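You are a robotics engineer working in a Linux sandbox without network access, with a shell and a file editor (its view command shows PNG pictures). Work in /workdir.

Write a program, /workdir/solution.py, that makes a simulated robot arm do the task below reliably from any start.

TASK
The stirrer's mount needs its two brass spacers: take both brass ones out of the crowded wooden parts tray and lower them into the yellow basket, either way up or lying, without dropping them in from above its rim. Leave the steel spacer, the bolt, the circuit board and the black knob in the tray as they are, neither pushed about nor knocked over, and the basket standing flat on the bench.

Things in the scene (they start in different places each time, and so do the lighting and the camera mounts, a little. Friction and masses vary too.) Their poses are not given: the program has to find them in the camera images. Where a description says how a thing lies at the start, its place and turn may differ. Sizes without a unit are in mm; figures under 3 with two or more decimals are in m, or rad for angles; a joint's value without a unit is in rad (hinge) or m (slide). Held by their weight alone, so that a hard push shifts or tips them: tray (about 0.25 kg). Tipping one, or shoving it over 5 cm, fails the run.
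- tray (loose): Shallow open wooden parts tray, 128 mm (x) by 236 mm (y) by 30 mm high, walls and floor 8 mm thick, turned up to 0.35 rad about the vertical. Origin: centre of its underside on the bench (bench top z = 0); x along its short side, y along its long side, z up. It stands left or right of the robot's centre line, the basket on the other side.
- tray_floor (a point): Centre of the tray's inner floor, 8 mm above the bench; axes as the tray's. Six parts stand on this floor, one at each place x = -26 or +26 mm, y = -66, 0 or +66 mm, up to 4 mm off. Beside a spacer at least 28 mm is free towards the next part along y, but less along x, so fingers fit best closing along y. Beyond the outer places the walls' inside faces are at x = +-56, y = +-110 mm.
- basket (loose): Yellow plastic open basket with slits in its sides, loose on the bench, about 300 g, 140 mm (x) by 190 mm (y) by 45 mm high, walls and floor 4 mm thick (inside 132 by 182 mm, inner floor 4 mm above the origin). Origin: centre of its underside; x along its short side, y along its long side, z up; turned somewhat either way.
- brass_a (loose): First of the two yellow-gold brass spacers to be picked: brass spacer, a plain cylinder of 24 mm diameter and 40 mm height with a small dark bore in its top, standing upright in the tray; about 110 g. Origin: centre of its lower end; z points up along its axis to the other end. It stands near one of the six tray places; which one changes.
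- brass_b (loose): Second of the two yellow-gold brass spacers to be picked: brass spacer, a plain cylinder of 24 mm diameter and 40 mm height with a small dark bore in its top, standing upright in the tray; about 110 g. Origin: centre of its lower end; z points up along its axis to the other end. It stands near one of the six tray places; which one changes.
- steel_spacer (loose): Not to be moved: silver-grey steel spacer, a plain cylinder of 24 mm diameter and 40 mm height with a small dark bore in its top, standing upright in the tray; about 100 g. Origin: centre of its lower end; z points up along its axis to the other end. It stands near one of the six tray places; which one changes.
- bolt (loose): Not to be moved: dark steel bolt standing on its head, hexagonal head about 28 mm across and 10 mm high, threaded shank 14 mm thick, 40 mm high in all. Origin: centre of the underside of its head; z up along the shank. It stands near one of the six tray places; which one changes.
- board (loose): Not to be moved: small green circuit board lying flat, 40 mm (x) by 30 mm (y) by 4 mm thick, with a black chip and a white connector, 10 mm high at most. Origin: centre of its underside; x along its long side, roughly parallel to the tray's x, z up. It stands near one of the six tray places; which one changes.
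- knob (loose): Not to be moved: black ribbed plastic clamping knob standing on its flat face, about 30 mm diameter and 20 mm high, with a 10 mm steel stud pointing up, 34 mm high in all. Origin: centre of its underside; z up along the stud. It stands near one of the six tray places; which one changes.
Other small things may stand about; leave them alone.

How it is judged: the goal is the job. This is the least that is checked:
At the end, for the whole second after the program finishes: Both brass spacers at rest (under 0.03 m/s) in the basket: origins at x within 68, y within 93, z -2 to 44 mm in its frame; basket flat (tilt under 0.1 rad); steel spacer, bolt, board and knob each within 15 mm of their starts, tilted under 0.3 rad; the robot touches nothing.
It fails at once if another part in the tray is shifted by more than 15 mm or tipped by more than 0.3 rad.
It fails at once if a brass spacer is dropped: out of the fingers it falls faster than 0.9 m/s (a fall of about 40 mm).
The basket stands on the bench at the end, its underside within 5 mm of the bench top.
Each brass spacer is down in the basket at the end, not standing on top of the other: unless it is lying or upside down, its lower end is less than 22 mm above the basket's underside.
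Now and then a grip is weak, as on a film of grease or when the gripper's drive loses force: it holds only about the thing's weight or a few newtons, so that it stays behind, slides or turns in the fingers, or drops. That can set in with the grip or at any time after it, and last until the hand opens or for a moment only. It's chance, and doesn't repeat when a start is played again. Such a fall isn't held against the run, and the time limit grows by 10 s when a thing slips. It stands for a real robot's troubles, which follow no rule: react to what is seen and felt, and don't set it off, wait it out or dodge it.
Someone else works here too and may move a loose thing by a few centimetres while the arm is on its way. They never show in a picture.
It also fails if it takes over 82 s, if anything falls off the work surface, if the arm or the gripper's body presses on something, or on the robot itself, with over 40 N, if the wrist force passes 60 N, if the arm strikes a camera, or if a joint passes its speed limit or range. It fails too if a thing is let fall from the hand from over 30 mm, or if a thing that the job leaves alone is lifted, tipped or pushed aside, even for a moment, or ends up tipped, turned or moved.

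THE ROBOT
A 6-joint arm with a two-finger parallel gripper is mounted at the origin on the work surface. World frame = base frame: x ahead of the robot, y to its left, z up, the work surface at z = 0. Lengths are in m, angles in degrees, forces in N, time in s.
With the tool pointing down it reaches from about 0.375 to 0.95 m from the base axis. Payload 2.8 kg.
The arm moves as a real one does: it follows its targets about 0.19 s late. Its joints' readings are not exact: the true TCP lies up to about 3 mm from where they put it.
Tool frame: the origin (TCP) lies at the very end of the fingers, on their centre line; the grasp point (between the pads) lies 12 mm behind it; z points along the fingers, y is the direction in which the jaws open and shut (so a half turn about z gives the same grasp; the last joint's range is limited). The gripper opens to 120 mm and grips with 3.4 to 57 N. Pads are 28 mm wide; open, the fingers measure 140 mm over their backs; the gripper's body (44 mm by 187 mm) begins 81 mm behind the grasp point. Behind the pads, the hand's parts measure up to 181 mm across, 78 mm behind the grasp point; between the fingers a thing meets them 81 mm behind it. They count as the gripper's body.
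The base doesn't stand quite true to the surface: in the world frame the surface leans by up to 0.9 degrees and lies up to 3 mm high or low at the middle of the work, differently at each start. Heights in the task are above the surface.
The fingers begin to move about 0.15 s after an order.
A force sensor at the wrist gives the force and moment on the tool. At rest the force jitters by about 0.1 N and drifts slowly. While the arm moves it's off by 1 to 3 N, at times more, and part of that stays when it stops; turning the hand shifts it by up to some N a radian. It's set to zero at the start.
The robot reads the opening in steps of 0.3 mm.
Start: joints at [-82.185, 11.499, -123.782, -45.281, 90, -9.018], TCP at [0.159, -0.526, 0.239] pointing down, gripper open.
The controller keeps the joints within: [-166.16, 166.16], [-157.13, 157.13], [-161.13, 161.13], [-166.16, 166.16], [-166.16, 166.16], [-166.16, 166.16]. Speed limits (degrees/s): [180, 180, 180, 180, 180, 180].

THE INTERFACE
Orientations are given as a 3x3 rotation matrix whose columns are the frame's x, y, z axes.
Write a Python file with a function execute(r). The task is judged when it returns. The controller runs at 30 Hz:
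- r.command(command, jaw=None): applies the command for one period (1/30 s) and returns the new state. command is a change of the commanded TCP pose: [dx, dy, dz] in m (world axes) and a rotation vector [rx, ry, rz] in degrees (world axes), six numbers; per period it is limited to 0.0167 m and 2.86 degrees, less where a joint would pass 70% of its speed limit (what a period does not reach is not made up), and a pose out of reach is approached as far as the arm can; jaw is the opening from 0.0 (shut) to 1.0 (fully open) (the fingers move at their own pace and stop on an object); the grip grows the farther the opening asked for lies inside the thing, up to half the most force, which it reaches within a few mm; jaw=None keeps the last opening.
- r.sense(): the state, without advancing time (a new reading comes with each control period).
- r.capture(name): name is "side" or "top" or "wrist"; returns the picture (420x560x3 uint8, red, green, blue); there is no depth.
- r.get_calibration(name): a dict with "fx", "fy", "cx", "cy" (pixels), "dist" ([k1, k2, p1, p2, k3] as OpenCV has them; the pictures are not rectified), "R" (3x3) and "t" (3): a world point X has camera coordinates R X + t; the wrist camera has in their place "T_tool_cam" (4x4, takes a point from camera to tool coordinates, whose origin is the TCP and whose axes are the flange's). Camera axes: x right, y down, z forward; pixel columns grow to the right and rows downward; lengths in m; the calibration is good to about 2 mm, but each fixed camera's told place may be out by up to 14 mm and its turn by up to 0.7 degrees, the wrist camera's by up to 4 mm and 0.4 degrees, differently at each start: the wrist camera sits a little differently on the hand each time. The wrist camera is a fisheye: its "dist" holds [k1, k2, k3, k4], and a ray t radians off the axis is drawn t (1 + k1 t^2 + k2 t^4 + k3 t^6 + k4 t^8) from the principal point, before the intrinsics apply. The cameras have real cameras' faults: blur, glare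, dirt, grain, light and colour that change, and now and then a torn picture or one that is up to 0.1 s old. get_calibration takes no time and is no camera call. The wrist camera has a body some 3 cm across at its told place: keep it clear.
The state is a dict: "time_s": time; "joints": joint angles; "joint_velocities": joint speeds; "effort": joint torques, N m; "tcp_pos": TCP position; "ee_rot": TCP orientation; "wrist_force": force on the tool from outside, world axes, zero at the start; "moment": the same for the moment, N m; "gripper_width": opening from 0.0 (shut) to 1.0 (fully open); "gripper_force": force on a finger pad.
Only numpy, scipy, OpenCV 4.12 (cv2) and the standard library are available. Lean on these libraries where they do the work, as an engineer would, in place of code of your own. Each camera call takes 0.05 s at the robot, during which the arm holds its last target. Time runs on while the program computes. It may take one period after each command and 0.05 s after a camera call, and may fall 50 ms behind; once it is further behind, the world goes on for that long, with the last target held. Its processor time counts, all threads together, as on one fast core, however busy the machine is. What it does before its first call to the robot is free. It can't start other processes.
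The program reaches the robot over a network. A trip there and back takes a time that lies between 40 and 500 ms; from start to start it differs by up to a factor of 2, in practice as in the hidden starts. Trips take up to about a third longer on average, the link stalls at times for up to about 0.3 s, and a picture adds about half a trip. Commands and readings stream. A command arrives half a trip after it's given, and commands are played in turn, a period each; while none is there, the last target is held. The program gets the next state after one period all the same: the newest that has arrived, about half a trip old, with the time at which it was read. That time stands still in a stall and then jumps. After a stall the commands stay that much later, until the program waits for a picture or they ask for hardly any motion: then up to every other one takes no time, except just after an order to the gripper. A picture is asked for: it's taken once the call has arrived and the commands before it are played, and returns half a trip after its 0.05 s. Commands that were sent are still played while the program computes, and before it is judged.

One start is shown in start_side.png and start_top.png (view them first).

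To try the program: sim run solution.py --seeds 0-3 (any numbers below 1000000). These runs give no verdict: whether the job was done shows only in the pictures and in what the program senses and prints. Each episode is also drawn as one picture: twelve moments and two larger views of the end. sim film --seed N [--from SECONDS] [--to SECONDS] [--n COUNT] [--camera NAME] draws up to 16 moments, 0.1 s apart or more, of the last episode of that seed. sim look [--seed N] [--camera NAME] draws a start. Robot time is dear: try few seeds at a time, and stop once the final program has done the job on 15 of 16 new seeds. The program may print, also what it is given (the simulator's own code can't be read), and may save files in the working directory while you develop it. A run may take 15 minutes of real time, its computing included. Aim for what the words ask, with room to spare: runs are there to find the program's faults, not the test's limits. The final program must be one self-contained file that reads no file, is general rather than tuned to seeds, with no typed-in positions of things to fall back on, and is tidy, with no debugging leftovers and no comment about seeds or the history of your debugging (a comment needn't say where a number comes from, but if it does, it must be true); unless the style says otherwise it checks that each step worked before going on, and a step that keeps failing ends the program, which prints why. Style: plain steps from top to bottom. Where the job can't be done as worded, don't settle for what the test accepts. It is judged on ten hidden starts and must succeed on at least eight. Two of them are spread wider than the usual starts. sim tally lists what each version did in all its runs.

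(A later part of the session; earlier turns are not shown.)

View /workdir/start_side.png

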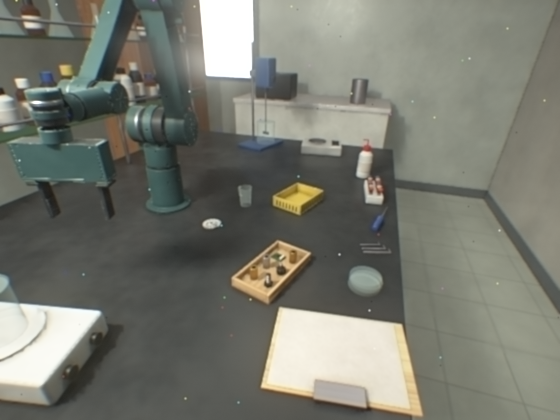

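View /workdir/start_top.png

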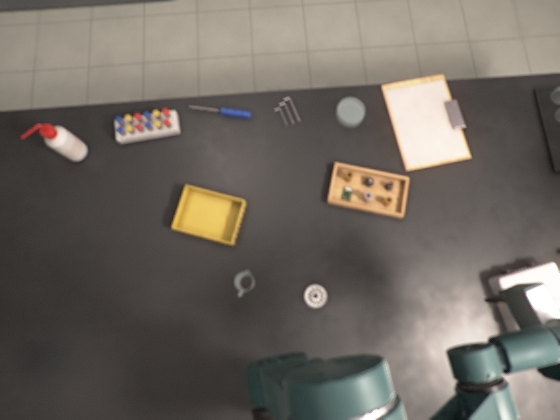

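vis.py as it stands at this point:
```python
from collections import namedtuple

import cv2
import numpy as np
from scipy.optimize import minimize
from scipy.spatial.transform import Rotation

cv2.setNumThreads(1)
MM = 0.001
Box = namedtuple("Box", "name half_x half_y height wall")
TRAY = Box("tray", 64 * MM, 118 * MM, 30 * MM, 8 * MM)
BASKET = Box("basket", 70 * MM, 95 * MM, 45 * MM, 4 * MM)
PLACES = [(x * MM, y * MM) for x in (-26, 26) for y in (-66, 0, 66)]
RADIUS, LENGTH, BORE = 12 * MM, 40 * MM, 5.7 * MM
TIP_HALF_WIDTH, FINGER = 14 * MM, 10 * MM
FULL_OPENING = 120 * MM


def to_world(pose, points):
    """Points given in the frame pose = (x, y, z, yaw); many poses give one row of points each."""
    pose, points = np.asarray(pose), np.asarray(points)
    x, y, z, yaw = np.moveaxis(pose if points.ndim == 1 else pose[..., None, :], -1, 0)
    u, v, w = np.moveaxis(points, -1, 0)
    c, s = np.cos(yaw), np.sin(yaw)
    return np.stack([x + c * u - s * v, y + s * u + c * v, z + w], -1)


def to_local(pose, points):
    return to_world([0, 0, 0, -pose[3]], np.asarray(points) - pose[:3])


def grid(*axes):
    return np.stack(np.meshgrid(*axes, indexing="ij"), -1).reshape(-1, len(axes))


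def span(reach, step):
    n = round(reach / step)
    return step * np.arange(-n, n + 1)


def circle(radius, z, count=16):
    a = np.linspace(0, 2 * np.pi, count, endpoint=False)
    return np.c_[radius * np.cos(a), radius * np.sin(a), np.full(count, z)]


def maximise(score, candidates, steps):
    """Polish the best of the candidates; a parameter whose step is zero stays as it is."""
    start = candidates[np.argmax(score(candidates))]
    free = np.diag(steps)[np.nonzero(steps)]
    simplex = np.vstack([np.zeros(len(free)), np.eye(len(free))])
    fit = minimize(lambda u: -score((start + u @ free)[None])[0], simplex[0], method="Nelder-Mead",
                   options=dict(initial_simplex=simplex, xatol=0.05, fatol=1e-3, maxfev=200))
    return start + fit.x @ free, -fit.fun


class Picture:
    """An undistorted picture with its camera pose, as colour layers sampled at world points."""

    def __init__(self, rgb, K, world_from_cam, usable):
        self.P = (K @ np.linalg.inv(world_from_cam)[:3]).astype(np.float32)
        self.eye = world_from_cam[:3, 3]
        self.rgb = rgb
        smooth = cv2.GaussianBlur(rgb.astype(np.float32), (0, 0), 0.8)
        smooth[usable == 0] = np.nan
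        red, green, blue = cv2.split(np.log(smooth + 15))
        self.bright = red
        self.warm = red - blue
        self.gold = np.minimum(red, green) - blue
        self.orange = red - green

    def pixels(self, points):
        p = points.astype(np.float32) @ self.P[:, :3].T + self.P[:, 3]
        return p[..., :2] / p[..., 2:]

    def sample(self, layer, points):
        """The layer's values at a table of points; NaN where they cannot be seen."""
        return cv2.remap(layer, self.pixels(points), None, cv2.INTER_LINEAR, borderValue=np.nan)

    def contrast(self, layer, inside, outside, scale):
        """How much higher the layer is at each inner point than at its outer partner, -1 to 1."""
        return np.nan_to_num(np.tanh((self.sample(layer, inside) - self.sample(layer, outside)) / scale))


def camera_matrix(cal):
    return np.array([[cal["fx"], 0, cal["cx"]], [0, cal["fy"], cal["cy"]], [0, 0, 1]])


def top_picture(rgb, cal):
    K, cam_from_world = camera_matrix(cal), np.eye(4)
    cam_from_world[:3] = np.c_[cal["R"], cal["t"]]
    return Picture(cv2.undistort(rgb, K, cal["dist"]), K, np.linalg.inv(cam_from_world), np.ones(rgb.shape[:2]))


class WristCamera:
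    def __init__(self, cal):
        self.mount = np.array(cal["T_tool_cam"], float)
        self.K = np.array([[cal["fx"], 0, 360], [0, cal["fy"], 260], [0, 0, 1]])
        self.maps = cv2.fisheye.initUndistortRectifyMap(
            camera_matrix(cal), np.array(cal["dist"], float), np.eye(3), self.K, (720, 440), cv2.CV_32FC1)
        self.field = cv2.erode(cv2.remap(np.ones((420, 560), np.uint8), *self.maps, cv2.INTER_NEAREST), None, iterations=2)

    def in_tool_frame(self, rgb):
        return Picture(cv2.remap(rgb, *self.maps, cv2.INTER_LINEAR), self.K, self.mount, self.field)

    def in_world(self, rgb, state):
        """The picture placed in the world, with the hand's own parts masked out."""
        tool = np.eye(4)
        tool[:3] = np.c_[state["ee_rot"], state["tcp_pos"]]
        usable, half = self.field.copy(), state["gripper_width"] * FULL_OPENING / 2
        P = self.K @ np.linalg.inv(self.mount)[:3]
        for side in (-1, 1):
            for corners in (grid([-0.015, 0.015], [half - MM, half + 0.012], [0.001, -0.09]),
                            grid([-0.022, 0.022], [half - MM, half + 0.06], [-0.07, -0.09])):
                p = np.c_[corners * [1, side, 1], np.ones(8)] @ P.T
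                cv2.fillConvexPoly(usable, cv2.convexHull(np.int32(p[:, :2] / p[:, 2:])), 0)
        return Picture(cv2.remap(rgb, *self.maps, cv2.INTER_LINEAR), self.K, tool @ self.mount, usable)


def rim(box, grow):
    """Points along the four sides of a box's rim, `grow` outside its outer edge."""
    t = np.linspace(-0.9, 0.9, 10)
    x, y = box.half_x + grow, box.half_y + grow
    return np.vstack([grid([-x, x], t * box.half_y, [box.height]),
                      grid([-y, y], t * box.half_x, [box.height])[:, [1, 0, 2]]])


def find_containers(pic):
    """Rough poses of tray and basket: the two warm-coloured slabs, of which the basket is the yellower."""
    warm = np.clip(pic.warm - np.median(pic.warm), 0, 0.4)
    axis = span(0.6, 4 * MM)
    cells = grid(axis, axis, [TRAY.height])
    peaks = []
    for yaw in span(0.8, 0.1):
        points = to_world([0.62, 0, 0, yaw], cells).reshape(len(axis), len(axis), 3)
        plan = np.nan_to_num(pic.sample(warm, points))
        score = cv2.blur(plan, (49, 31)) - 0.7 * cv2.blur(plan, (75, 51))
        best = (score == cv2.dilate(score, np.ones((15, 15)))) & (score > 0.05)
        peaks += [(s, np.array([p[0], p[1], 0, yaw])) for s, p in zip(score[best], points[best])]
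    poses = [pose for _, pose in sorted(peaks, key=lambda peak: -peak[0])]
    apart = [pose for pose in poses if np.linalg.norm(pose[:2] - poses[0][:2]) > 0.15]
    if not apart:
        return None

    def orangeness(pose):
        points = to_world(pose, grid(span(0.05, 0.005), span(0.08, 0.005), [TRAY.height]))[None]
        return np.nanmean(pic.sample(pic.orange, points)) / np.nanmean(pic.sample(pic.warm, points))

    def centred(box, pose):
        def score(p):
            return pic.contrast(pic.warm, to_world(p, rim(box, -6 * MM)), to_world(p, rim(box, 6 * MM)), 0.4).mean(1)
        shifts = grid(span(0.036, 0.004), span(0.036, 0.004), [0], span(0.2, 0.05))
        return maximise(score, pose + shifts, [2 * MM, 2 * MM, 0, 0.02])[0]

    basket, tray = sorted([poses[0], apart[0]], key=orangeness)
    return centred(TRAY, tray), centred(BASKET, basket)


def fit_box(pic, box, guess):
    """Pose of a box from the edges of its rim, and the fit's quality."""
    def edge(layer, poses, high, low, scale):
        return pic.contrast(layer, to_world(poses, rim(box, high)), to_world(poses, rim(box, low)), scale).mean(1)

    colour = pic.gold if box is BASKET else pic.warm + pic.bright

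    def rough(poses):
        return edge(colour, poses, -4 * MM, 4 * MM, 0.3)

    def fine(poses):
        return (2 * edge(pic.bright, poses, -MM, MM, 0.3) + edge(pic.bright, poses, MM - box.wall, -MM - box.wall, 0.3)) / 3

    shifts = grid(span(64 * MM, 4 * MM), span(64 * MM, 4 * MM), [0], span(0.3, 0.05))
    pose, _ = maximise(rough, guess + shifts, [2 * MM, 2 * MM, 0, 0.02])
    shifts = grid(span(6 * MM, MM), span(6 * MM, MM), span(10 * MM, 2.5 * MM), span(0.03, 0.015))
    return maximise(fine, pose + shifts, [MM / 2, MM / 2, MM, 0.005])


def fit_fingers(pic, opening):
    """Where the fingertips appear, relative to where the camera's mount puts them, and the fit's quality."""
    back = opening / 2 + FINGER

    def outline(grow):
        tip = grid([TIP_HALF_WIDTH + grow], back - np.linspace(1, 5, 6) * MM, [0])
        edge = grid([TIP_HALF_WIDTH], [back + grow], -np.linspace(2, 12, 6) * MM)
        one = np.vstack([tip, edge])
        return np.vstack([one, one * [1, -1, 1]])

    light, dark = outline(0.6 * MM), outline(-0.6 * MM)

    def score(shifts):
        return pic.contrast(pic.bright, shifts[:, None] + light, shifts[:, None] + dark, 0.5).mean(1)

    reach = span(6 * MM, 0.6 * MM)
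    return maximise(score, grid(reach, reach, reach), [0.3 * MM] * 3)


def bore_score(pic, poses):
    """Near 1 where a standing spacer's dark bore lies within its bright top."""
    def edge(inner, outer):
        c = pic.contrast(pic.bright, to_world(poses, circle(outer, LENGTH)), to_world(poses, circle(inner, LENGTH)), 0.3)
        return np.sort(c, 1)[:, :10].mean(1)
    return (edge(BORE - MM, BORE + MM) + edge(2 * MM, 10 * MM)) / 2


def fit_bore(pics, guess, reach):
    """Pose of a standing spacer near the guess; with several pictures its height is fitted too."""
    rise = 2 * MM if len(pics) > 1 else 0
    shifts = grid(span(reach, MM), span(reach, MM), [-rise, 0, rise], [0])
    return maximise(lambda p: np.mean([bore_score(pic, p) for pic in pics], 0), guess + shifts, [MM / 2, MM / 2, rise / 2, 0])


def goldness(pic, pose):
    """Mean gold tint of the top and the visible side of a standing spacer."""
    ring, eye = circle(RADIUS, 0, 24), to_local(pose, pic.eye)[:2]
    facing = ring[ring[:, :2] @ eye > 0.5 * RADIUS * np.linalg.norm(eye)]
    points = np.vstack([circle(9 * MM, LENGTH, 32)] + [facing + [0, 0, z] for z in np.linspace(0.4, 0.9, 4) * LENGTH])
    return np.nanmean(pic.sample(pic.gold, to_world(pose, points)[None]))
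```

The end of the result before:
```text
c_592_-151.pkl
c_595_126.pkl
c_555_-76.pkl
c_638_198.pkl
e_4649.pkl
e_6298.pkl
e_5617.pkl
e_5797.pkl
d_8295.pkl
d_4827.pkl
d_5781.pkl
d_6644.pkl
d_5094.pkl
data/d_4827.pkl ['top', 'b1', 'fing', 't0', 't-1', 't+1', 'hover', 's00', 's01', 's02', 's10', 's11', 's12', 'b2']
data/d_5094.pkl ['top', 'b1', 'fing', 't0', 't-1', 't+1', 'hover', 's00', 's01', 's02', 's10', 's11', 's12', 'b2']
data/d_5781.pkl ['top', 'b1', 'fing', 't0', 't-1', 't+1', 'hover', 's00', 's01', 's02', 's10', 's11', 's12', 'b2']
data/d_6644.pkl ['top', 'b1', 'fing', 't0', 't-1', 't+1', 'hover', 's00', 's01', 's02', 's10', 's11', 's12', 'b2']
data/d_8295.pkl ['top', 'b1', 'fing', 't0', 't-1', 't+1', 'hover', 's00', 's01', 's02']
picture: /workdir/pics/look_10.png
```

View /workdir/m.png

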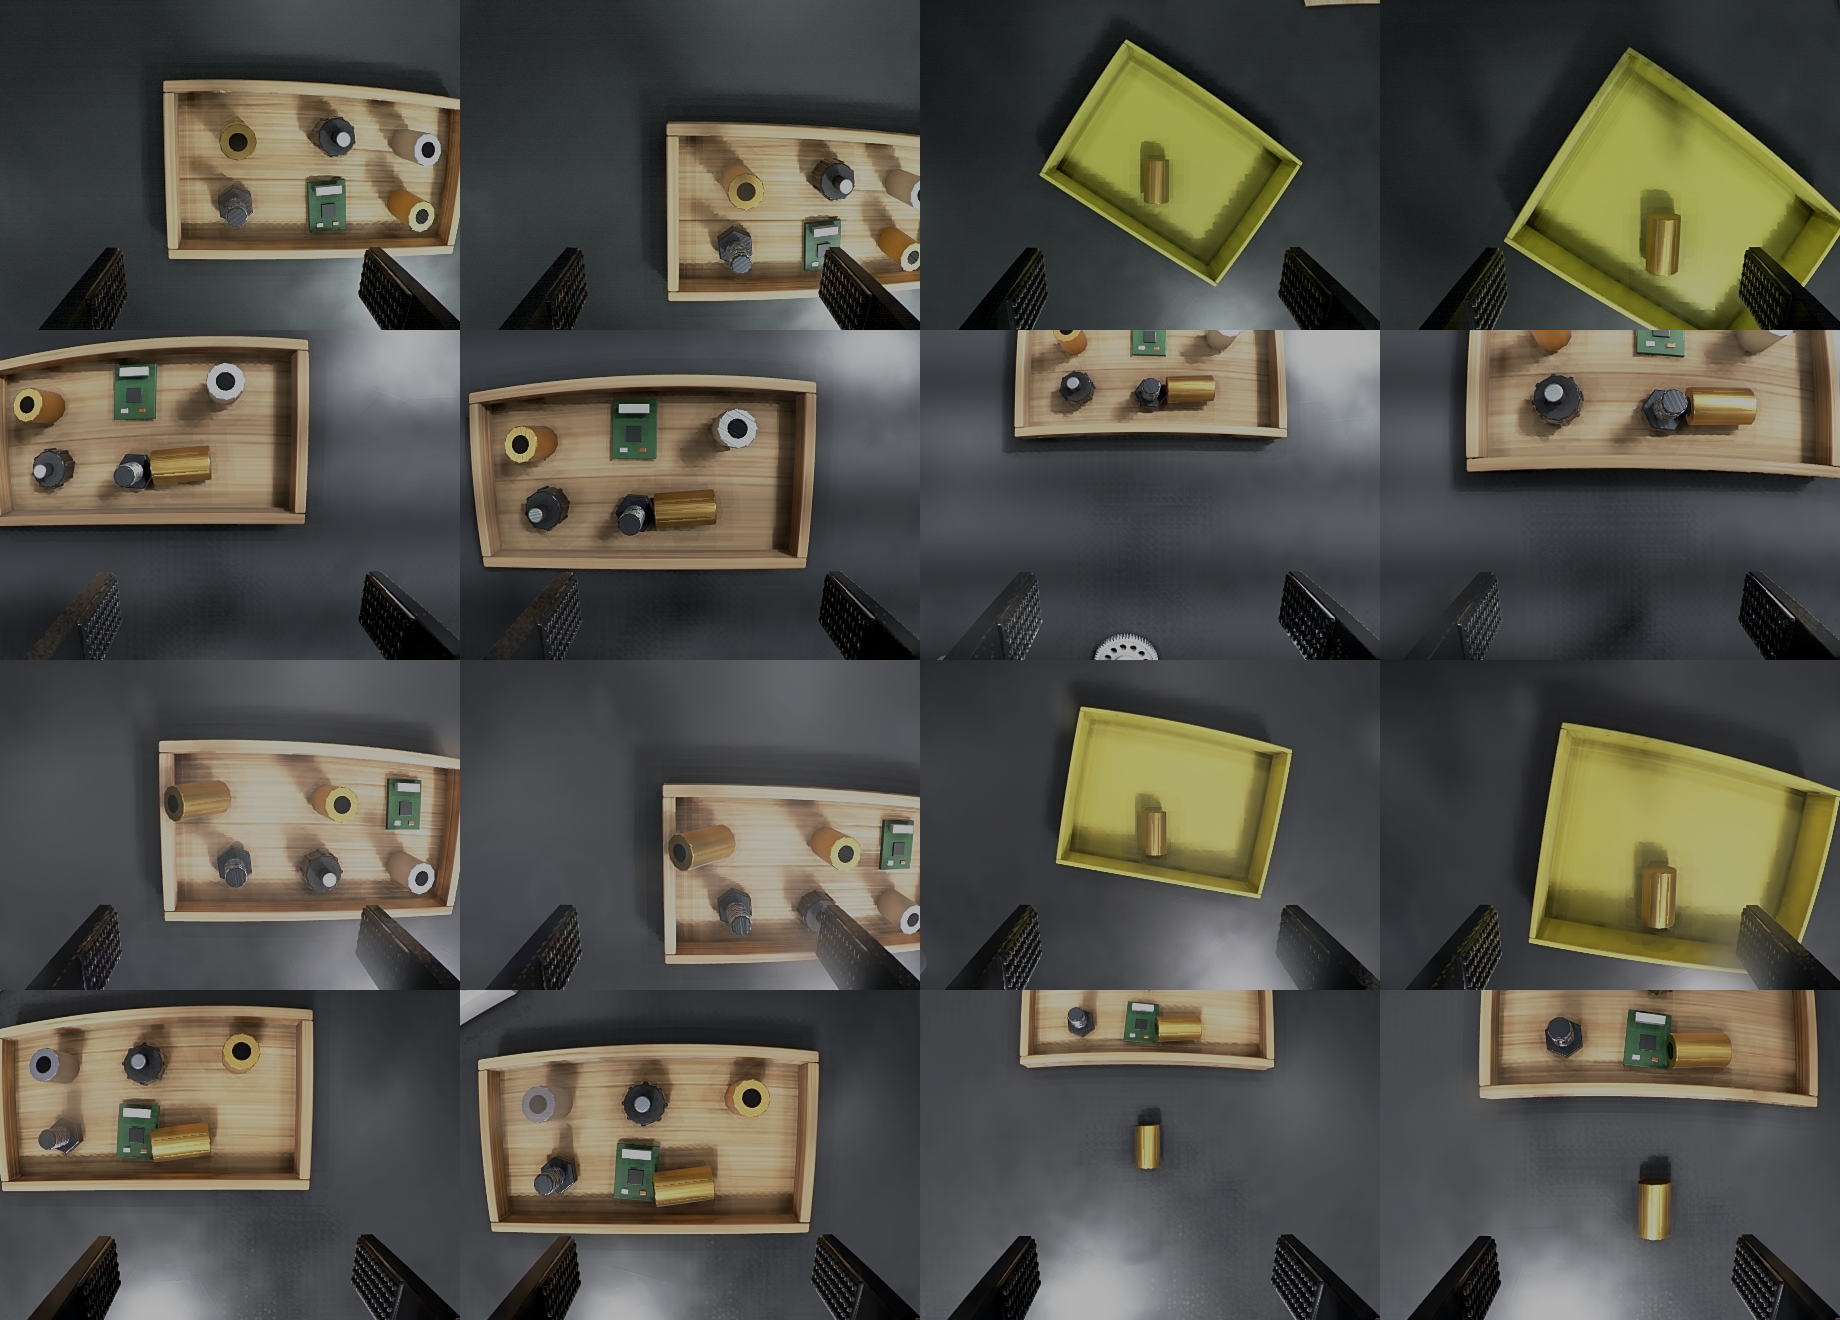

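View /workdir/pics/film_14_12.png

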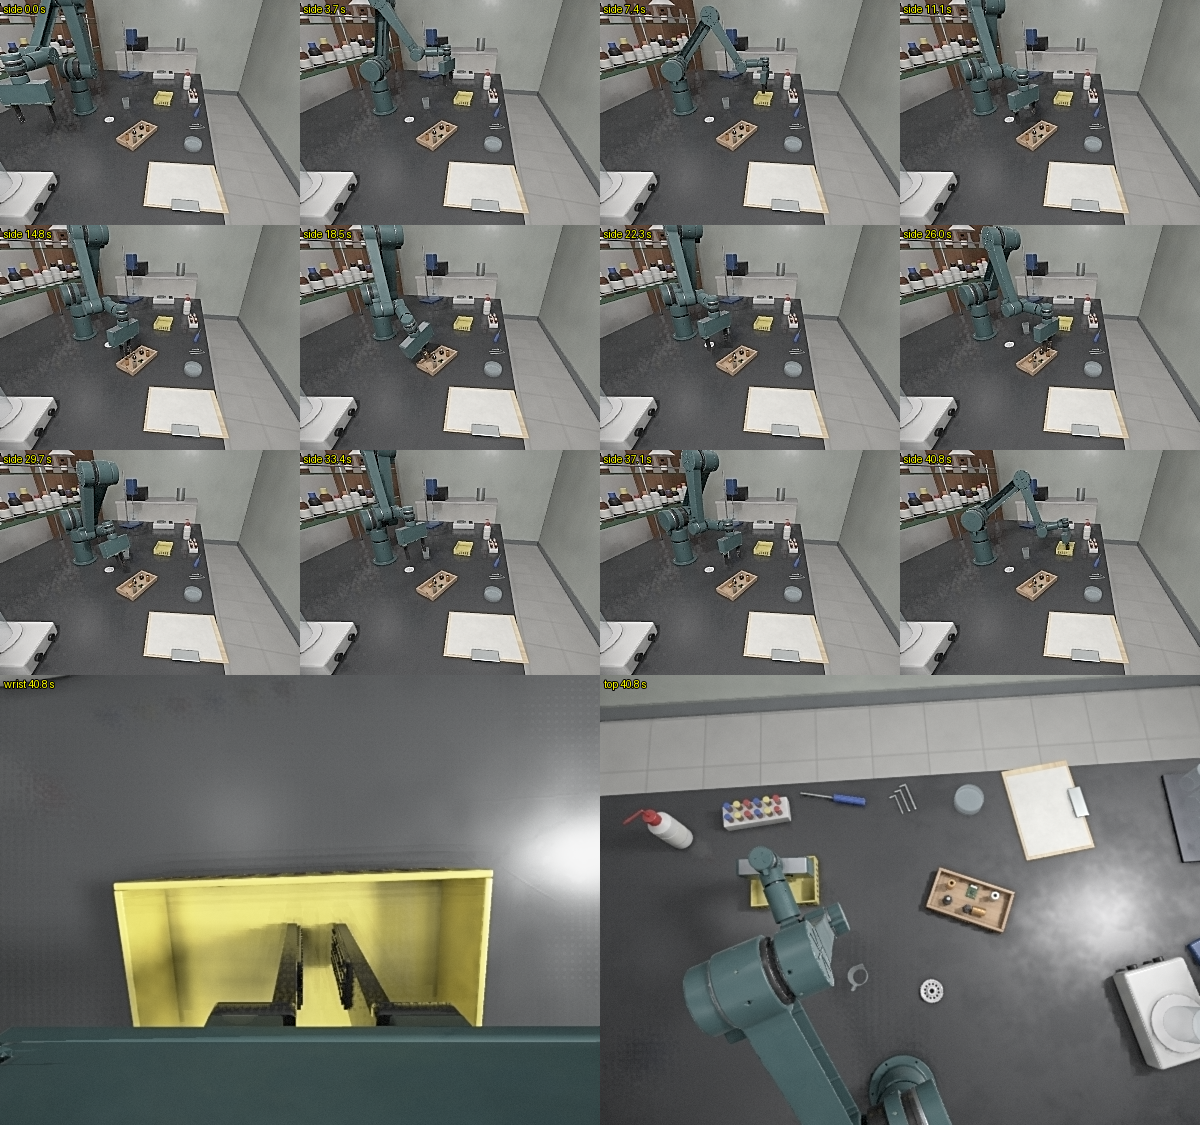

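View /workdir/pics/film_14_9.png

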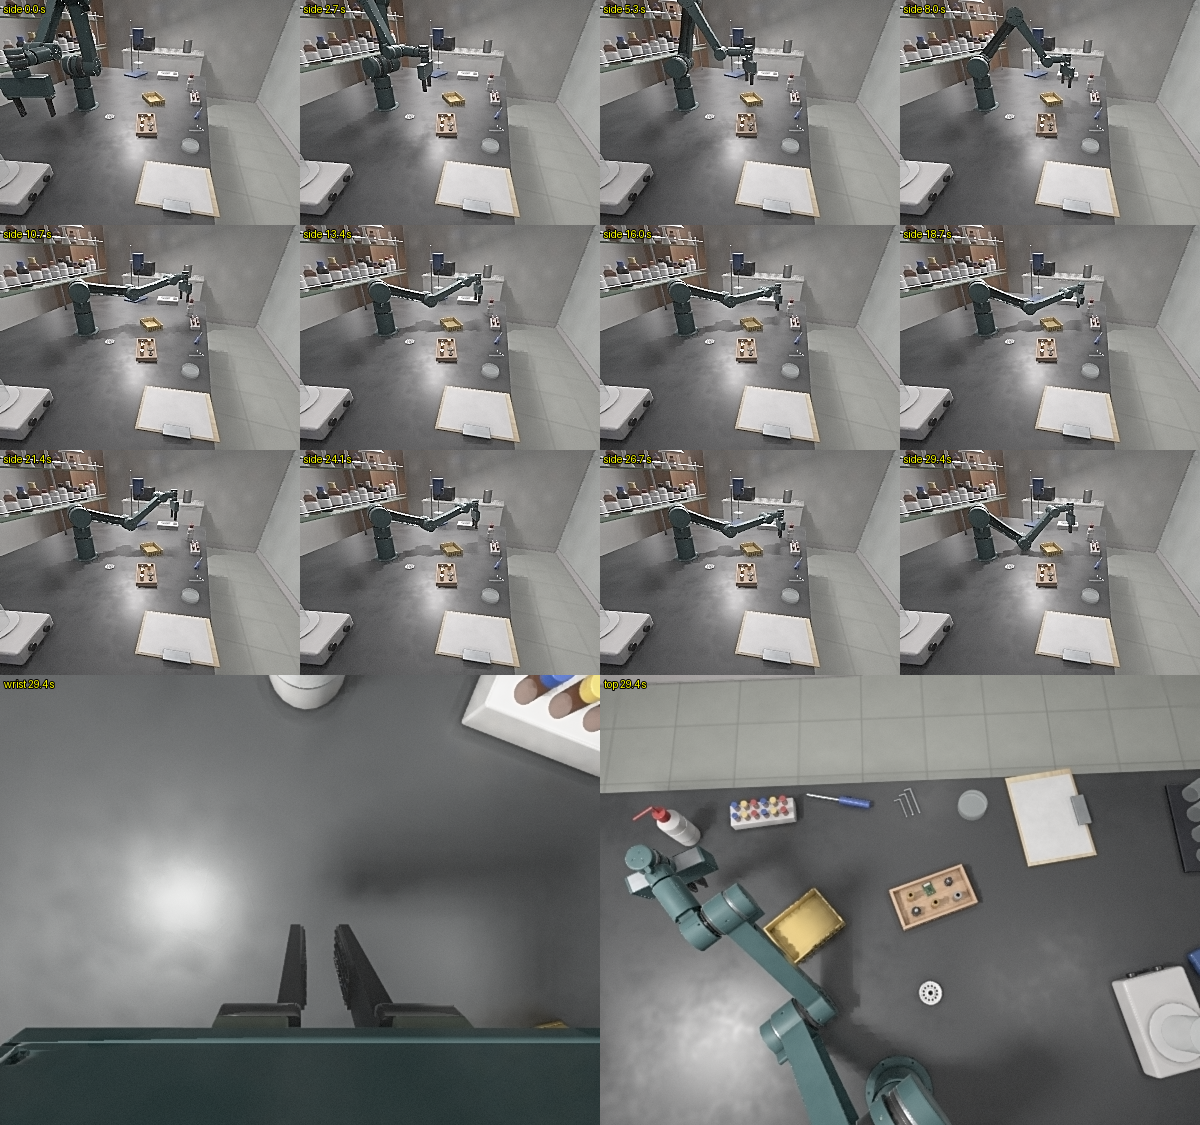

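```bash
cd /workdir; mkdir -p tops; for s in $(seq 100 139); do p=$(sim look --seed $s --camera top | awk '{print $2}'); mv $p tops/$s.png; done; python3 -c "
import cv2,numpy as np,glob
im=[cv2.imread(f)[60:310,100:480] for f in ['m1.png']+sorted(glob.glob('tops/*.png'))[:39]]
cv2.imwrite('m.png',np.vstack([np.hstack(im[i:i+5]) for i in range(0,40,5)]))"
```

View /workdir/m.png

View /workdir/m1.png

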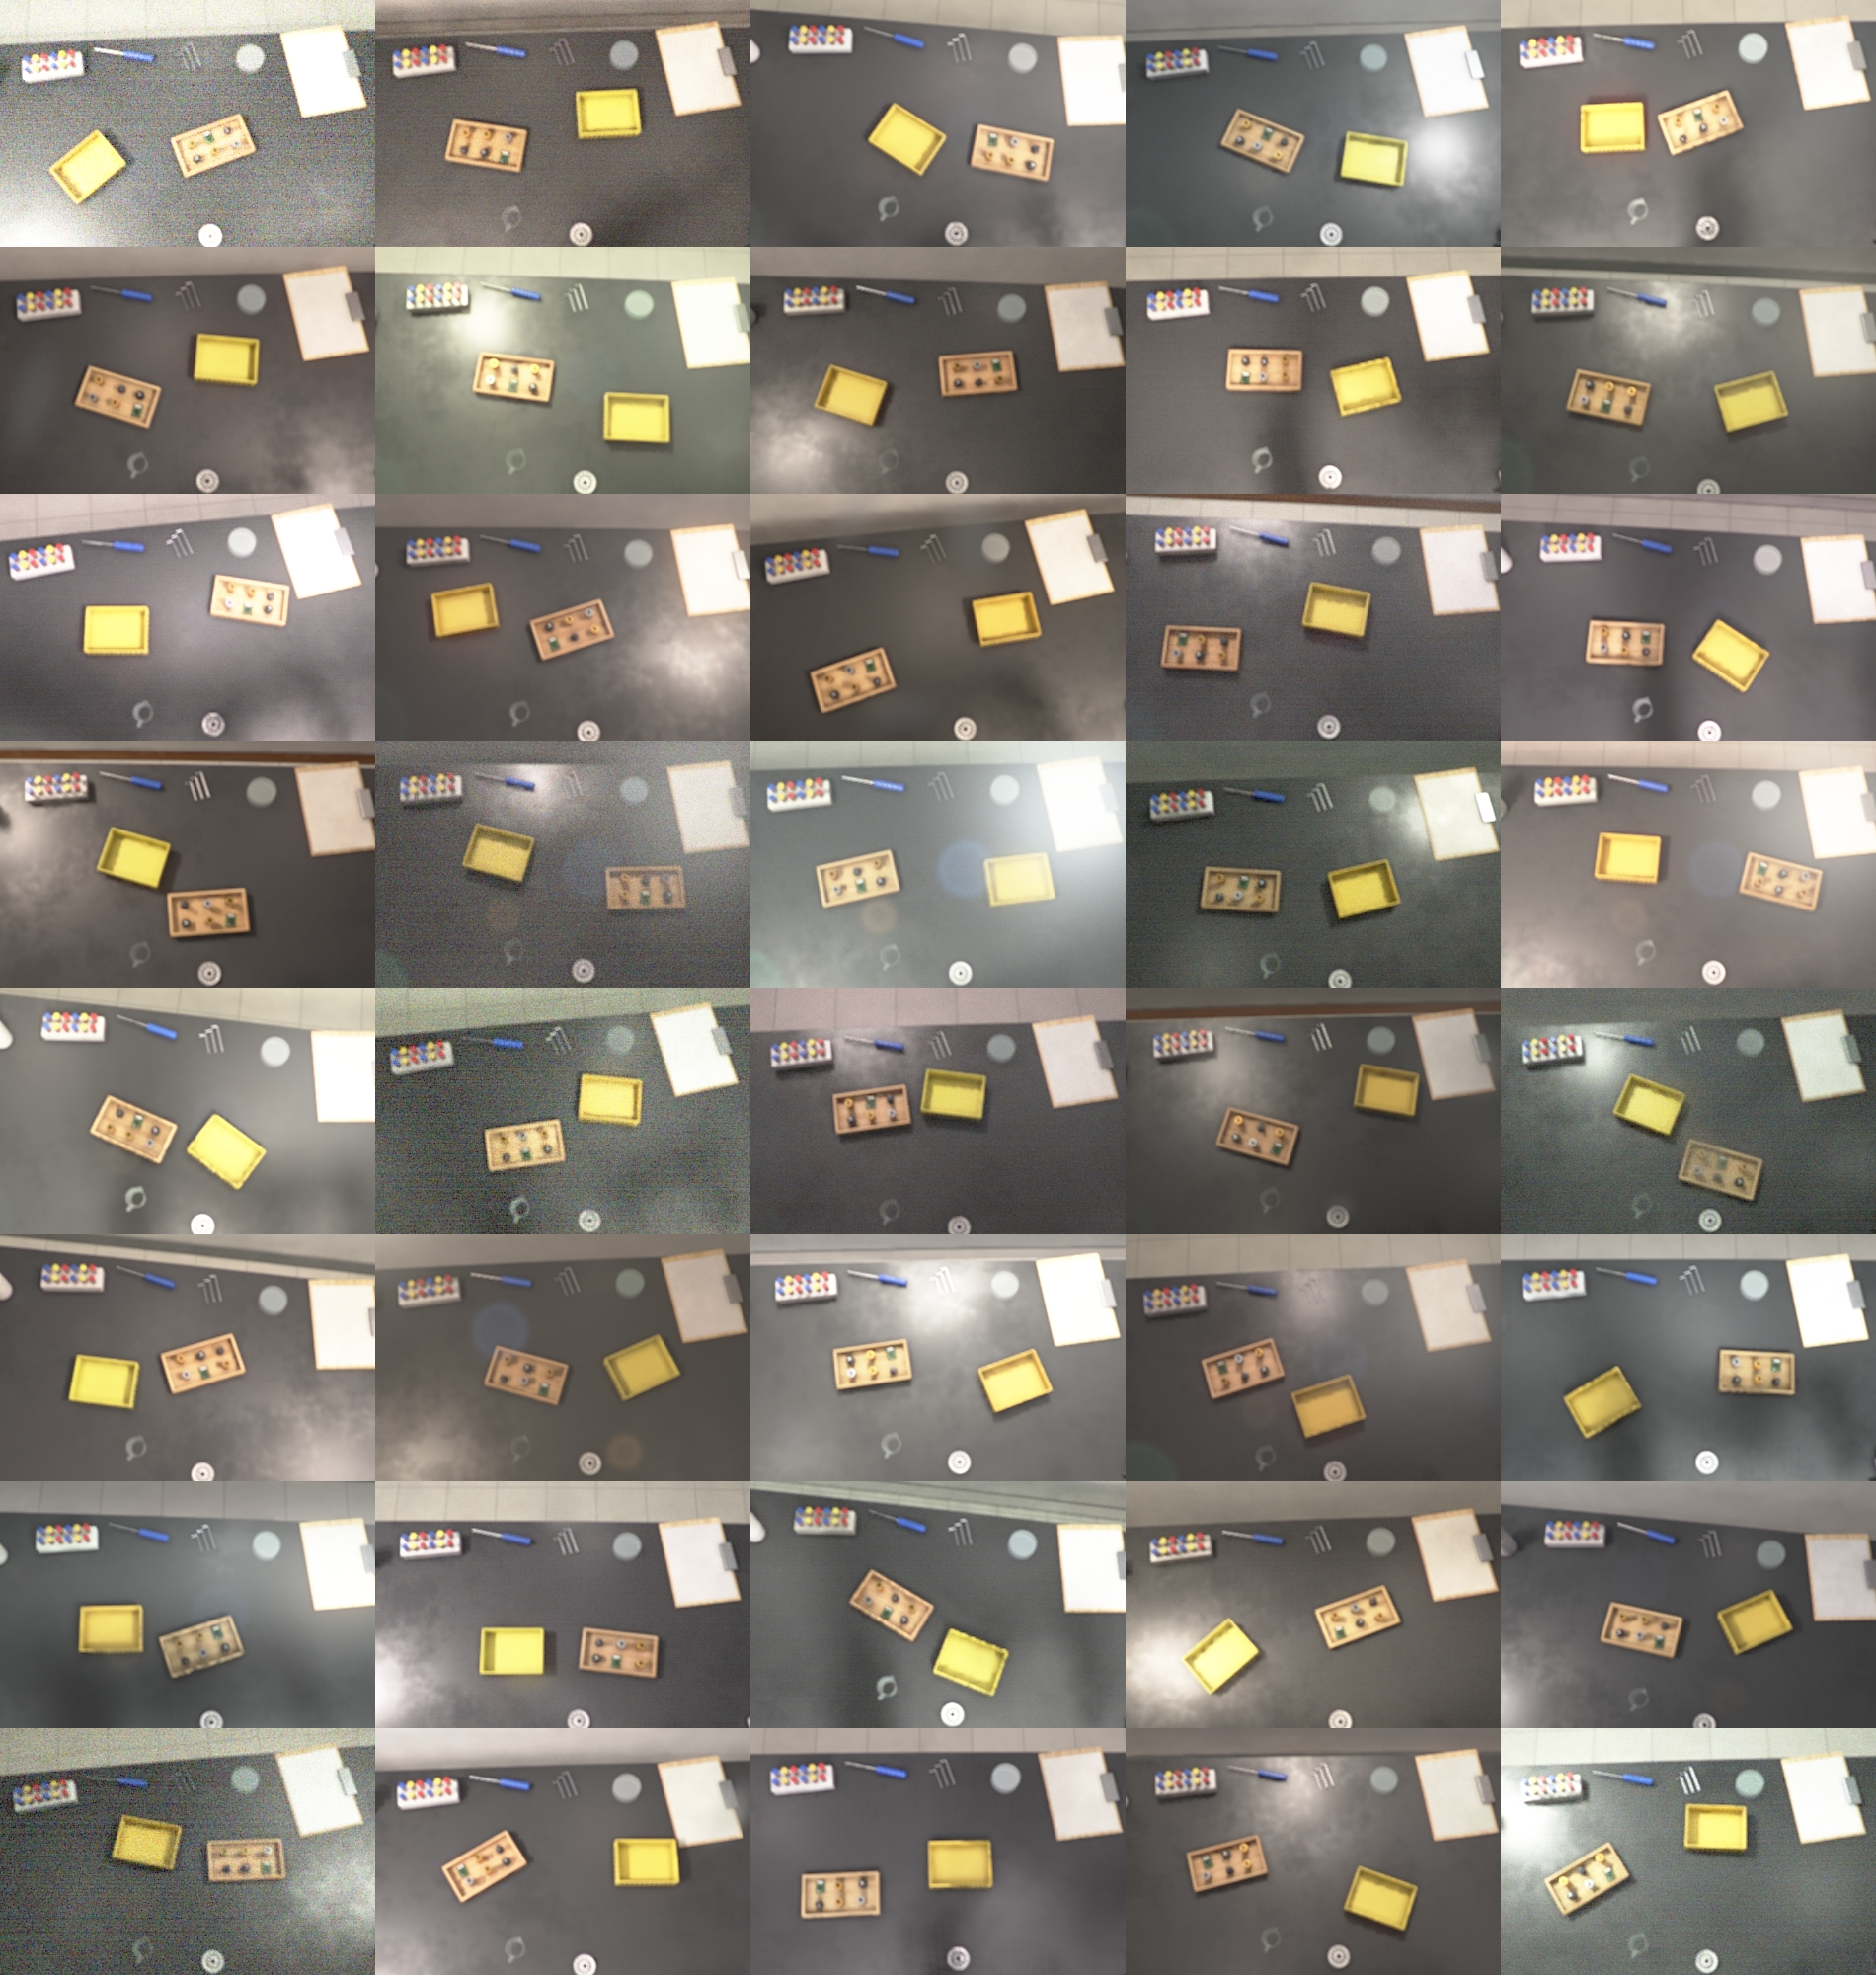

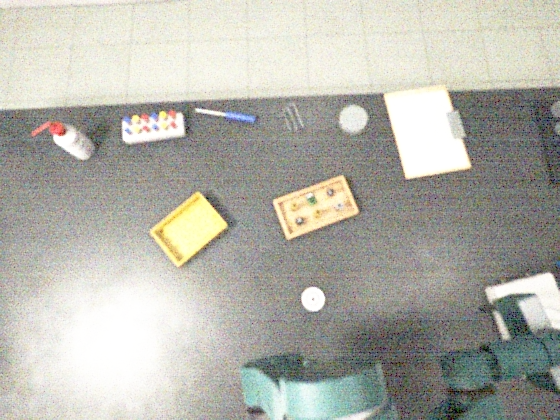

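```bash
cd /workdir; python3 - <<'E'
s=open('vis.py').read()
a=s.index('def find_containers'); b=s.index('def fit_box')
s=s[:a]+'''def find_containers(pic):
    """Rough poses of tray and basket in the top picture, or None.

    They are the two warm-coloured slabs within reach that have a full outline; the basket is the yellower.
    """
    warm = cv2.GaussianBlur(pic.warm, (0, 0), 1)
    axis = span(0.9, 10 * MM)
    points = grid(axis, axis, [TRAY.height]).reshape(len(axis), len(axis), 3)
    plan = np.nan_to_num(pic.sample(np.clip(warm - np.median(warm), -0.1, 0.4), points))
    blob = cv2.blur(plan, (13, 11)) - 0.7 * cv2.blur(plan, (31, 27))
    distance = np.hypot(points[..., 0], points[..., 1])
    peaks = (blob == cv2.dilate(blob, np.ones((25, 19)))) & (distance > REACH[0]) & (distance < REACH[1])
    centres = points[peaks][np.argsort(-blob[peaks])[:4]]
    shifts = grid(span(60 * MM, 6 * MM), span(60 * MM, 6 * MM), [0], span(1.2, 0.1))

    def outline(box, centre):
        def score(poses):
            c = pic.contrast(warm, to_world(poses, rim(box, -8 * MM)), to_world(poses, rim(box, 8 * MM)), 0.25)
            sides = c.reshape(len(poses), 4, -1).mean(2)
            return (sides.mean(1) + sides.min(1)) / 2
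        return maximise(score, np.r_[centre[:2], 0, 0] + shifts, [3 * MM, 3 * MM, 0, 0.05])

    def orangeness(fits):
        inside = to_world(fits[BASKET][0], grid(span(0.05, 0.005), span(0.07, 0.005), [TRAY.height]))[None]
        return np.nanmean(pic.sample(pic.orange - 0.4 * pic.warm, inside))

    slabs = [{box: outline(box, centre) for box in (TRAY, BASKET)} for centre in centres]
    slabs.sort(key=lambda fits: -max(fits[TRAY][1], fits[BASKET][1]))
    DBG.append([(round(f[TRAY][1],2),round(f[BASKET][1],2),round(orangeness(f),2)) for f in slabs])
    if len(slabs) < 2:
        return None
    basket, tray = sorted(slabs[:2], key=orangeness)
    return (tray[TRAY][0], basket[BASKET][0]) if min(tray[TRAY][1], basket[BASKET][1]) > 0.15 else None


'''+s[b:]
s=s.replace("FULL_OPENING = 120 * MM","FULL_OPENING = 120 * MM\nREACH = 0.385, 0.9\nDBG=[]")
open('vis.py','w').write(s)
E
cat > t7.py <<'E'
import pickle,glob,time,warnings
warnings.simplefilter('ignore')
from vis import *
np.set_printoptions(legacy='1.25')
I=[]
for f in sorted(glob.glob('data/*.pkl')):
    D=pickle.load(open(f,'rb')); I.append((D['shots'][0][2],D['cal']['top']))
cal=I[0][1]
I+=[(cv2.imread(f)[...,::-1].copy(),cal) for f in sorted(glob.glob('tops/*.png'))]
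out=[]
for im,c in I:
    t=time.time();pic=top_picture(im,c);res=find_containers(pic);print(DBG[-1],round(time.time()-t,2))
    m=pic.rgb[...,::-1].copy()
    if res:
        for p,b,col in zip(res,(TRAY,BASKET),((0,0,255),(255,0,0))):
            for q in pic.pixels(to_world(p,rim(b,0))): cv2.circle(m,tuple(np.int32(q)),1,col,-1)
    out.append(m[120:280,130:440])
out+=[out[0]*0]*(-len(out)%6)
cv2.imwrite('m.png',np.vstack([np.hstack(out[i:i+6]) for i in range(0,len(out),6)]))
E
python3 t7.py
```

View /workdir/m.png

```text
[(0.5, 0.77, -0.17), (0.68, 0.36, -0.04), (0.2, 0.14, -0.01), (0.12, 0.12, -0.02)] 0.45
[(0.38, 0.84, -0.15), (0.68, 0.48, -0.02), (0.24, 0.16, -0.01), (0.16, 0.14, -0.01)] 0.43
[(0.49, 0.9, -0.22), (0.56, 0.29, 0.01), (0.21, 0.16, -0.01), (0.13, 0.14, -0.02)] 0.4
[(0.53, 0.91, -0.22), (0.74, 0.47, -0.02), (0.74, 0.41, -0.03), (0.24, 0.18, -0.03)] 0.54
[(0.53, 0.3, -0.03), (0.53, 0.25, -0.03), (0.23, 0.5, -0.1), (0.07, 0.09, -0.03)] 0.43
[(0.38, 0.81, -0.18), (0.71, 0.47, 0.01), (0.11, 0.09, 0.03), (0.1, 0.1, 0.03)] 0.43
[(0.52, 0.87, -0.22), (0.63, 0.55, 0.02), (0.23, 0.14, -0.0), (0.14, 0.13, -0.02)] 0.43
[(0.39, 0.9, -0.18), (0.58, 0.5, -0.0), (0.26, 0.15, 0.01), (0.26, 0.14, 0.01)] 0.43
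[(0.26, 0.84, -0.11), (0.52, 0.29, -0.05), (0.52, 0.36, -0.04), (0.18, 0.16, -0.01)] 0.44
[(0.32, 0.86, -0.18), (0.79, 0.42, -0.01), (0.25, 0.14, -0.0), (0.25, 0.1, -0.0)] 0.44
[(0.5, 0.83, -0.15), (0.64, 0.42, -0.02), (0.24, 0.15, 0.0), (0.05, 0.05, -0.0)] 0.42
[(0.42, 0.91, -0.2), (0.71, 0.45, -0.01), (0.24, 0.14, -0.01), (0.09, 0.09, -0.01)] 0.47
[(0.48, 0.91, -0.18), (0.57, 0.46, 0.04), (0.26, 0.16, 0.0), (0.25, 0.19, 0.0)] 0.43
[(0.4, 0.78, -0.24), (0.67, 0.46, -0.0), (0.16, 0.12, 0.01), (0.13, 0.12, 0.01)] 0.43
[(0.5, 0.86, -0.2), (0.63, 0.44, -0.01), (0.16, 0.08, 0.01), (0.11, 0.1, 0.02)] 0.42
[(0.28, 0.91, -0.15), (0.78, 0.36, -0.01), (0.78, 0.35, -0.01), (0.13, 0.09, -0.0)] 0.42
[(0.48, 0.64, -0.19), (0.51, 0.44, -0.04), (0.22, 0.14, -0.0), (0.14, 0.13, 0.01)] 0.42
[(0.4, 0.83, -0.22), (0.63, 0.56, 0.01), (0.22, 0.09, 0.04), (0.22, 0.14, 0.0)] 0.42
[(0.45, 0.88, -0.22), (0.67, 0.39, -0.06), (0.67, 0.58, -0.06), (0.14, 0.14, -0.05)] 0.42
[(0.55, 0.94, -0.17), (0.78, 0.37, 0.04), (0.78, 0.43, 0.03), (0.25, 0.15, 0.01)] 0.43
[(0.42, 0.92, -0.19), (0.59, 0.39, 0.01), (0.25, 0.1, 0.02), (0.14, 0.16, 0.02)] 0.43
[(0.4, 0.87, -0.18), (0.71, 0.54, -0.02), (0.18, 0.11, -0.01), (0.18, 0.1, -0.01)] 0.41
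[(0.39, 0.81, -0.2), (0.48, 0.32, -0.03), (0.11, 0.11, 0.04), (0.09, 0.1, 0.03)] 0.43
[(0.41, 0.86, -0.15), (0.71, 0.51, 0.05), (0.17, 0.14, 0.02), (0.1, 0.09, 0.03)] 0.44
[(0.49, 0.9, -0.19), (0.68, 0.5, 0.02), (0.22, 0.11, 0.01), (0.1, 0.12, 0.01)] 0.44
[(0.45, 0.88, -0.15), (0.7, 0.55, 0.05), (0.19, 0.12, 0.02), (0.18, 0.12, 0.02)] 0.45
[(0.39, 0.91, -0.17), (0.67, 0.39, 0.03), (0.2, 0.12, 0.01), (0.2, 0.12, 0.01)] 0.44
[(0.4, 0.82, -0.22), (0.7, 0.55, 0.01), (0.27, 0.16, 0.02), (0.27, 0.17, 0.02)] 0.46
[(0.42, 0.82, -0.12), (0.56, 0.44, 0.02), (0.17, 0.17, 0.01), (0.14, 0.1, -0.0)] 0.46
[(0.53, 0.31, -0.03), (0.53, 0.32, -0.03), (0.28, 0.48, -0.08), (0.05, 0.05, -0.03)] 0.47
[(0.48, 0.96, -0.23), (0.69, 0.37, -0.04), (0.69, 0.45, -0.04), (0.22, 0.14, -0.02)] 0.49
[(0.37, 0.77, -0.18), (0.57, 0.3, 0.0), (0.1, 0.1, 0.02), (0.02, 0.01, 0.02)] 0.46
[(0.32, 0.78, -0.17), (0.56, 0.48, -0.02), (0.12, 0.14, -0.0), (0.03, 0.03, -0.12)] 0.46
[(0.34, 0.83, -0.17), (0.68, 0.49, -0.05), (0.23, 0.15, -0.01), (0.17, 0.18, -0.03)] 0.46
[(0.43, 0.92, -0.2), (0.7, 0.41, 0.04), (0.22, 0.13, 0.02), (0.22, 0.16, 0.01)] 0.46
[(0.41, 0.91, -0.13), (0.73, 0.31, 0.02), (0.17, 0.1, 0.01), (0.12, 0.13, 0.0)] 0.48
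[(0.45, 0.91, -0.19), (0.6, 0.29, -0.04), (0.21, 0.15, -0.04), (0.21, 0.13, -0.04)] 0.48
[(0.55, 0.85, -0.23), (0.67, 0.32, 0.01), (0.09, 0.09, 0.02), (0.09, 0.09, 0.02)] 0.47
[(0.53, 0.81, -0.15), (0.69, 0.38, 0.04), (0.07, 0.08, 0.01), (0.05, 0.05, 0.01)] 0.47
[(0.41, 0.91, -0.15), (0.69, 0.39, -0.03), (0.16, 0.07, 0.0), (0.12, 0.13, 0.0)] 0.45
[(0.4, 0.91, -0.07), (0.65, 0.38, 0.06), (0.65, 0.4, 0.05), (0.17, 0.11, 0.01)] 0.46
[(0.45, 0.91, -0.17), (0.68, 0.38, -0.02), (0.21, 0.12, -0.0), (0.14, 0.15, -0.01)] 0.47
[(0.51, 0.9, -0.18), (0.68, 0.39, -0.02), (0.12, 0.06, -0.01), (0.07, 0.07, -0.05)] 0.51
[(0.4, 0.9, -0.2), (0.77, 0.41, 0.02), (0.23, 0.15, 0.01), (0.23, 0.15, 0.01)] 0.52
[(0.41, 0.93, -0.21), (0.69, 0.36, -0.0), (0.26, 0.17, -0.0), (0.26, 0.15, -0.0)] 0.49
[(0.23, 0.84, -0.13), (0.65, 0.49, -0.03), (0.26, 0.14, -0.0), (0.14, 0.15, 0.01)] 0.45
[(0.53, 0.92, -0.16), (0.79, 0.47, 0.01), (0.25, 0.18, 0.01), (0.25, 0.15, 0.01)] 0.43
[(0.55, 0.9, -0.19), (0.71, 0.43, -0.0), (0.24, 0.22, -0.04), (0.21, 0.19, -0.03)] 0.46
[(0.55, 0.91, -0.24), (0.67, 0.56, 0.01), (0.17, 0.11, -0.01), (0.14, 0.16, 0.02)] 0.46
[(0.45, 0.89, -0.17), (0.61, 0.49, 0.01), (0.26, 0.15, 0.01), (0.26, 0.15, 0.01)] 0.48
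[(0.4, 0.94, -0.2), (0.76, 0.55, 0.02), (0.23, 0.14, -0.01), (0.23, 0.14, -0.01)] 0.48
[(0.35, 0.91, -0.2), (0.75, 0.32, -0.05), (0.22, 0.12, -0.01), (0.22, 0.14, -0.01)] 0.45
[(0.4, 0.88, -0.16), (0.7, 0.34, -0.0), (0.14, 0.14, 0.01), (0.09, 0.09, 0.01)] 0.44
```

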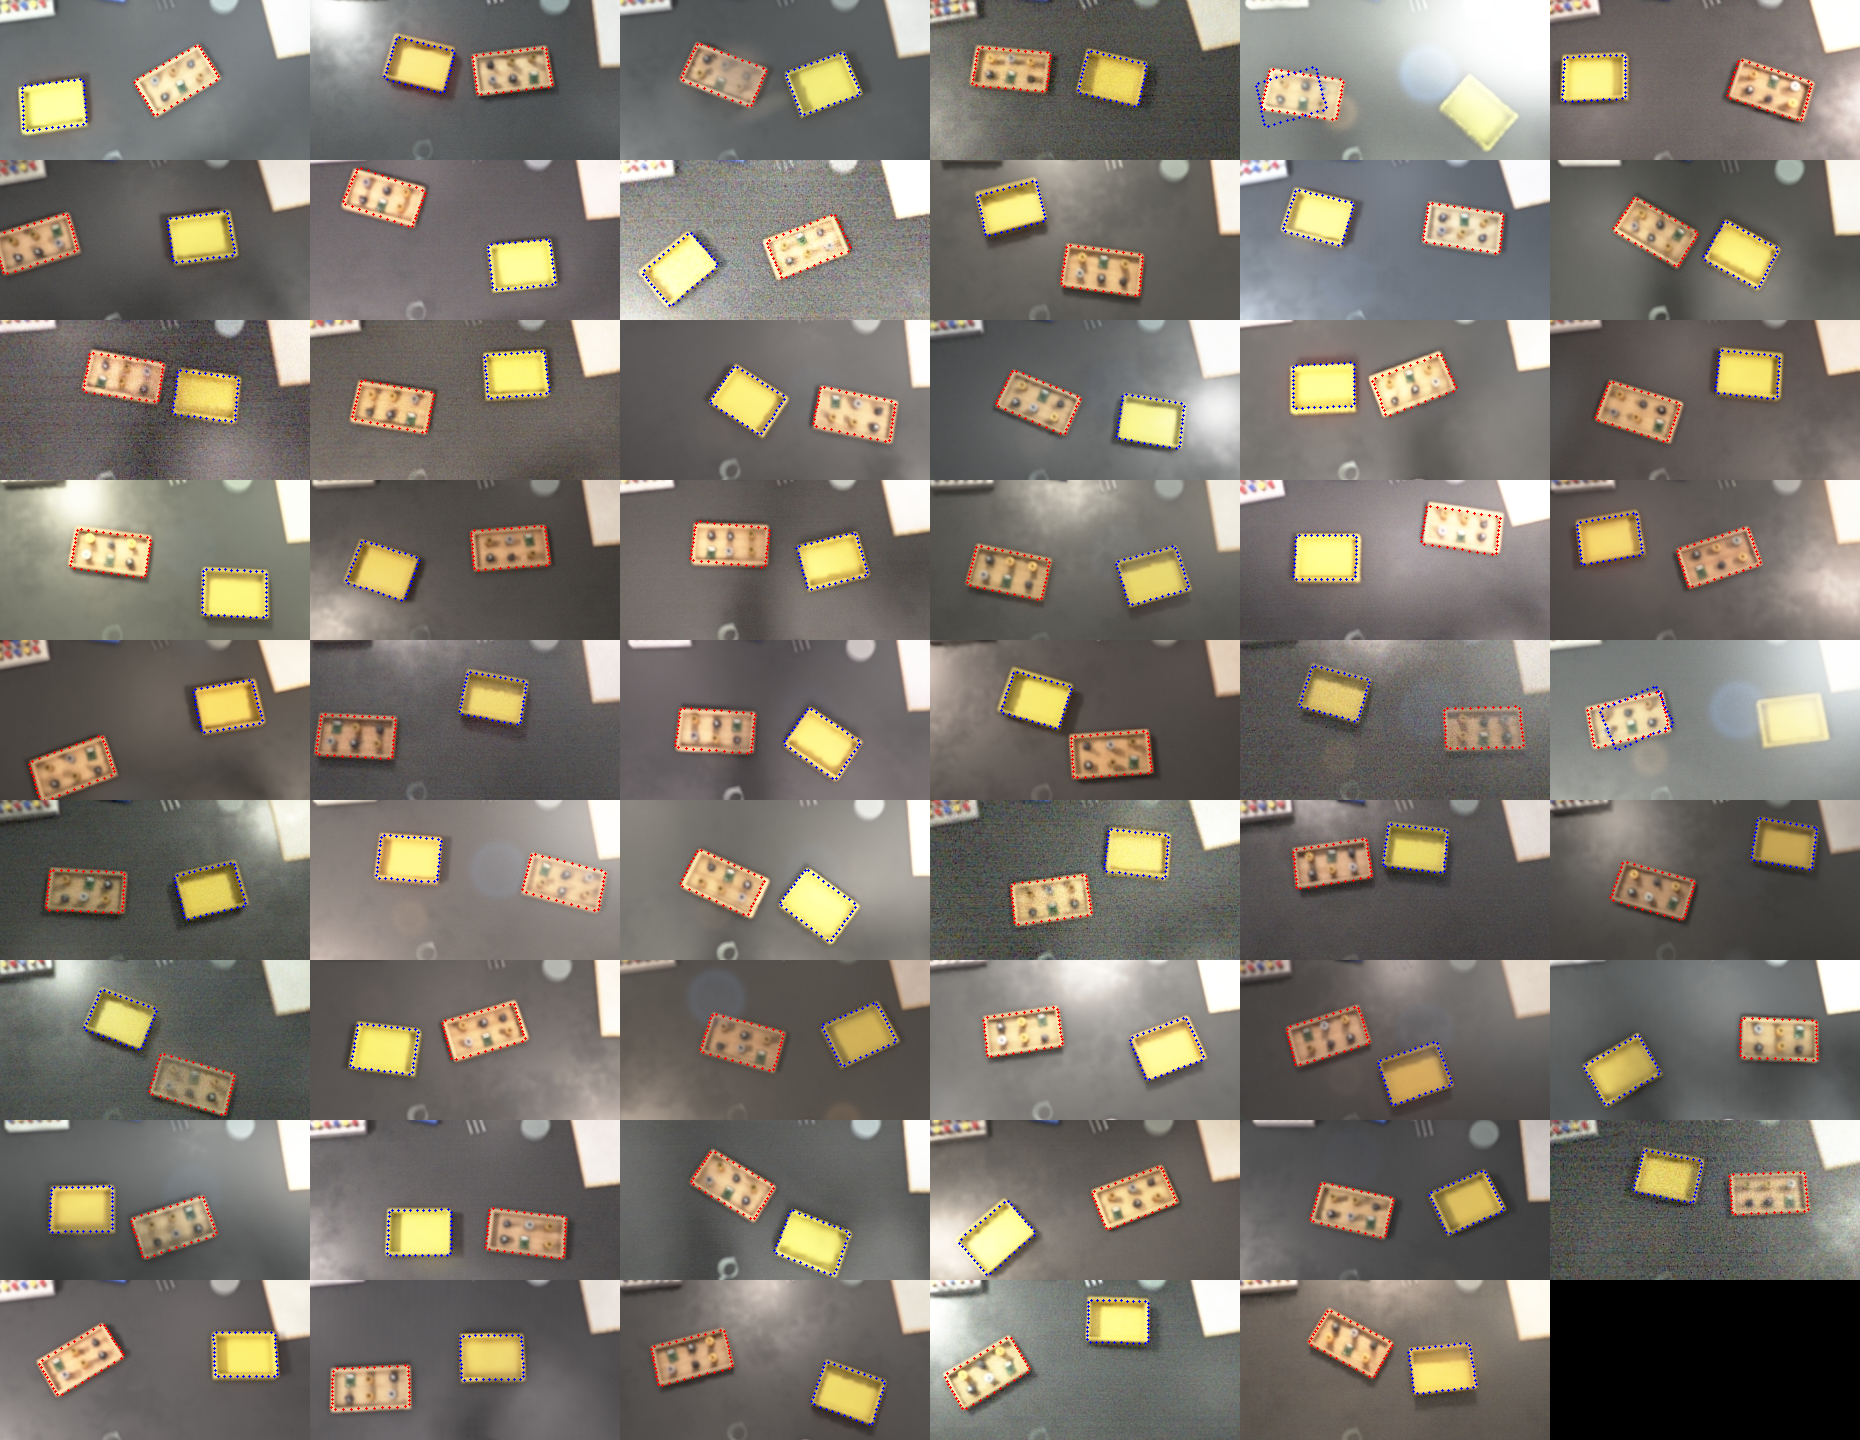

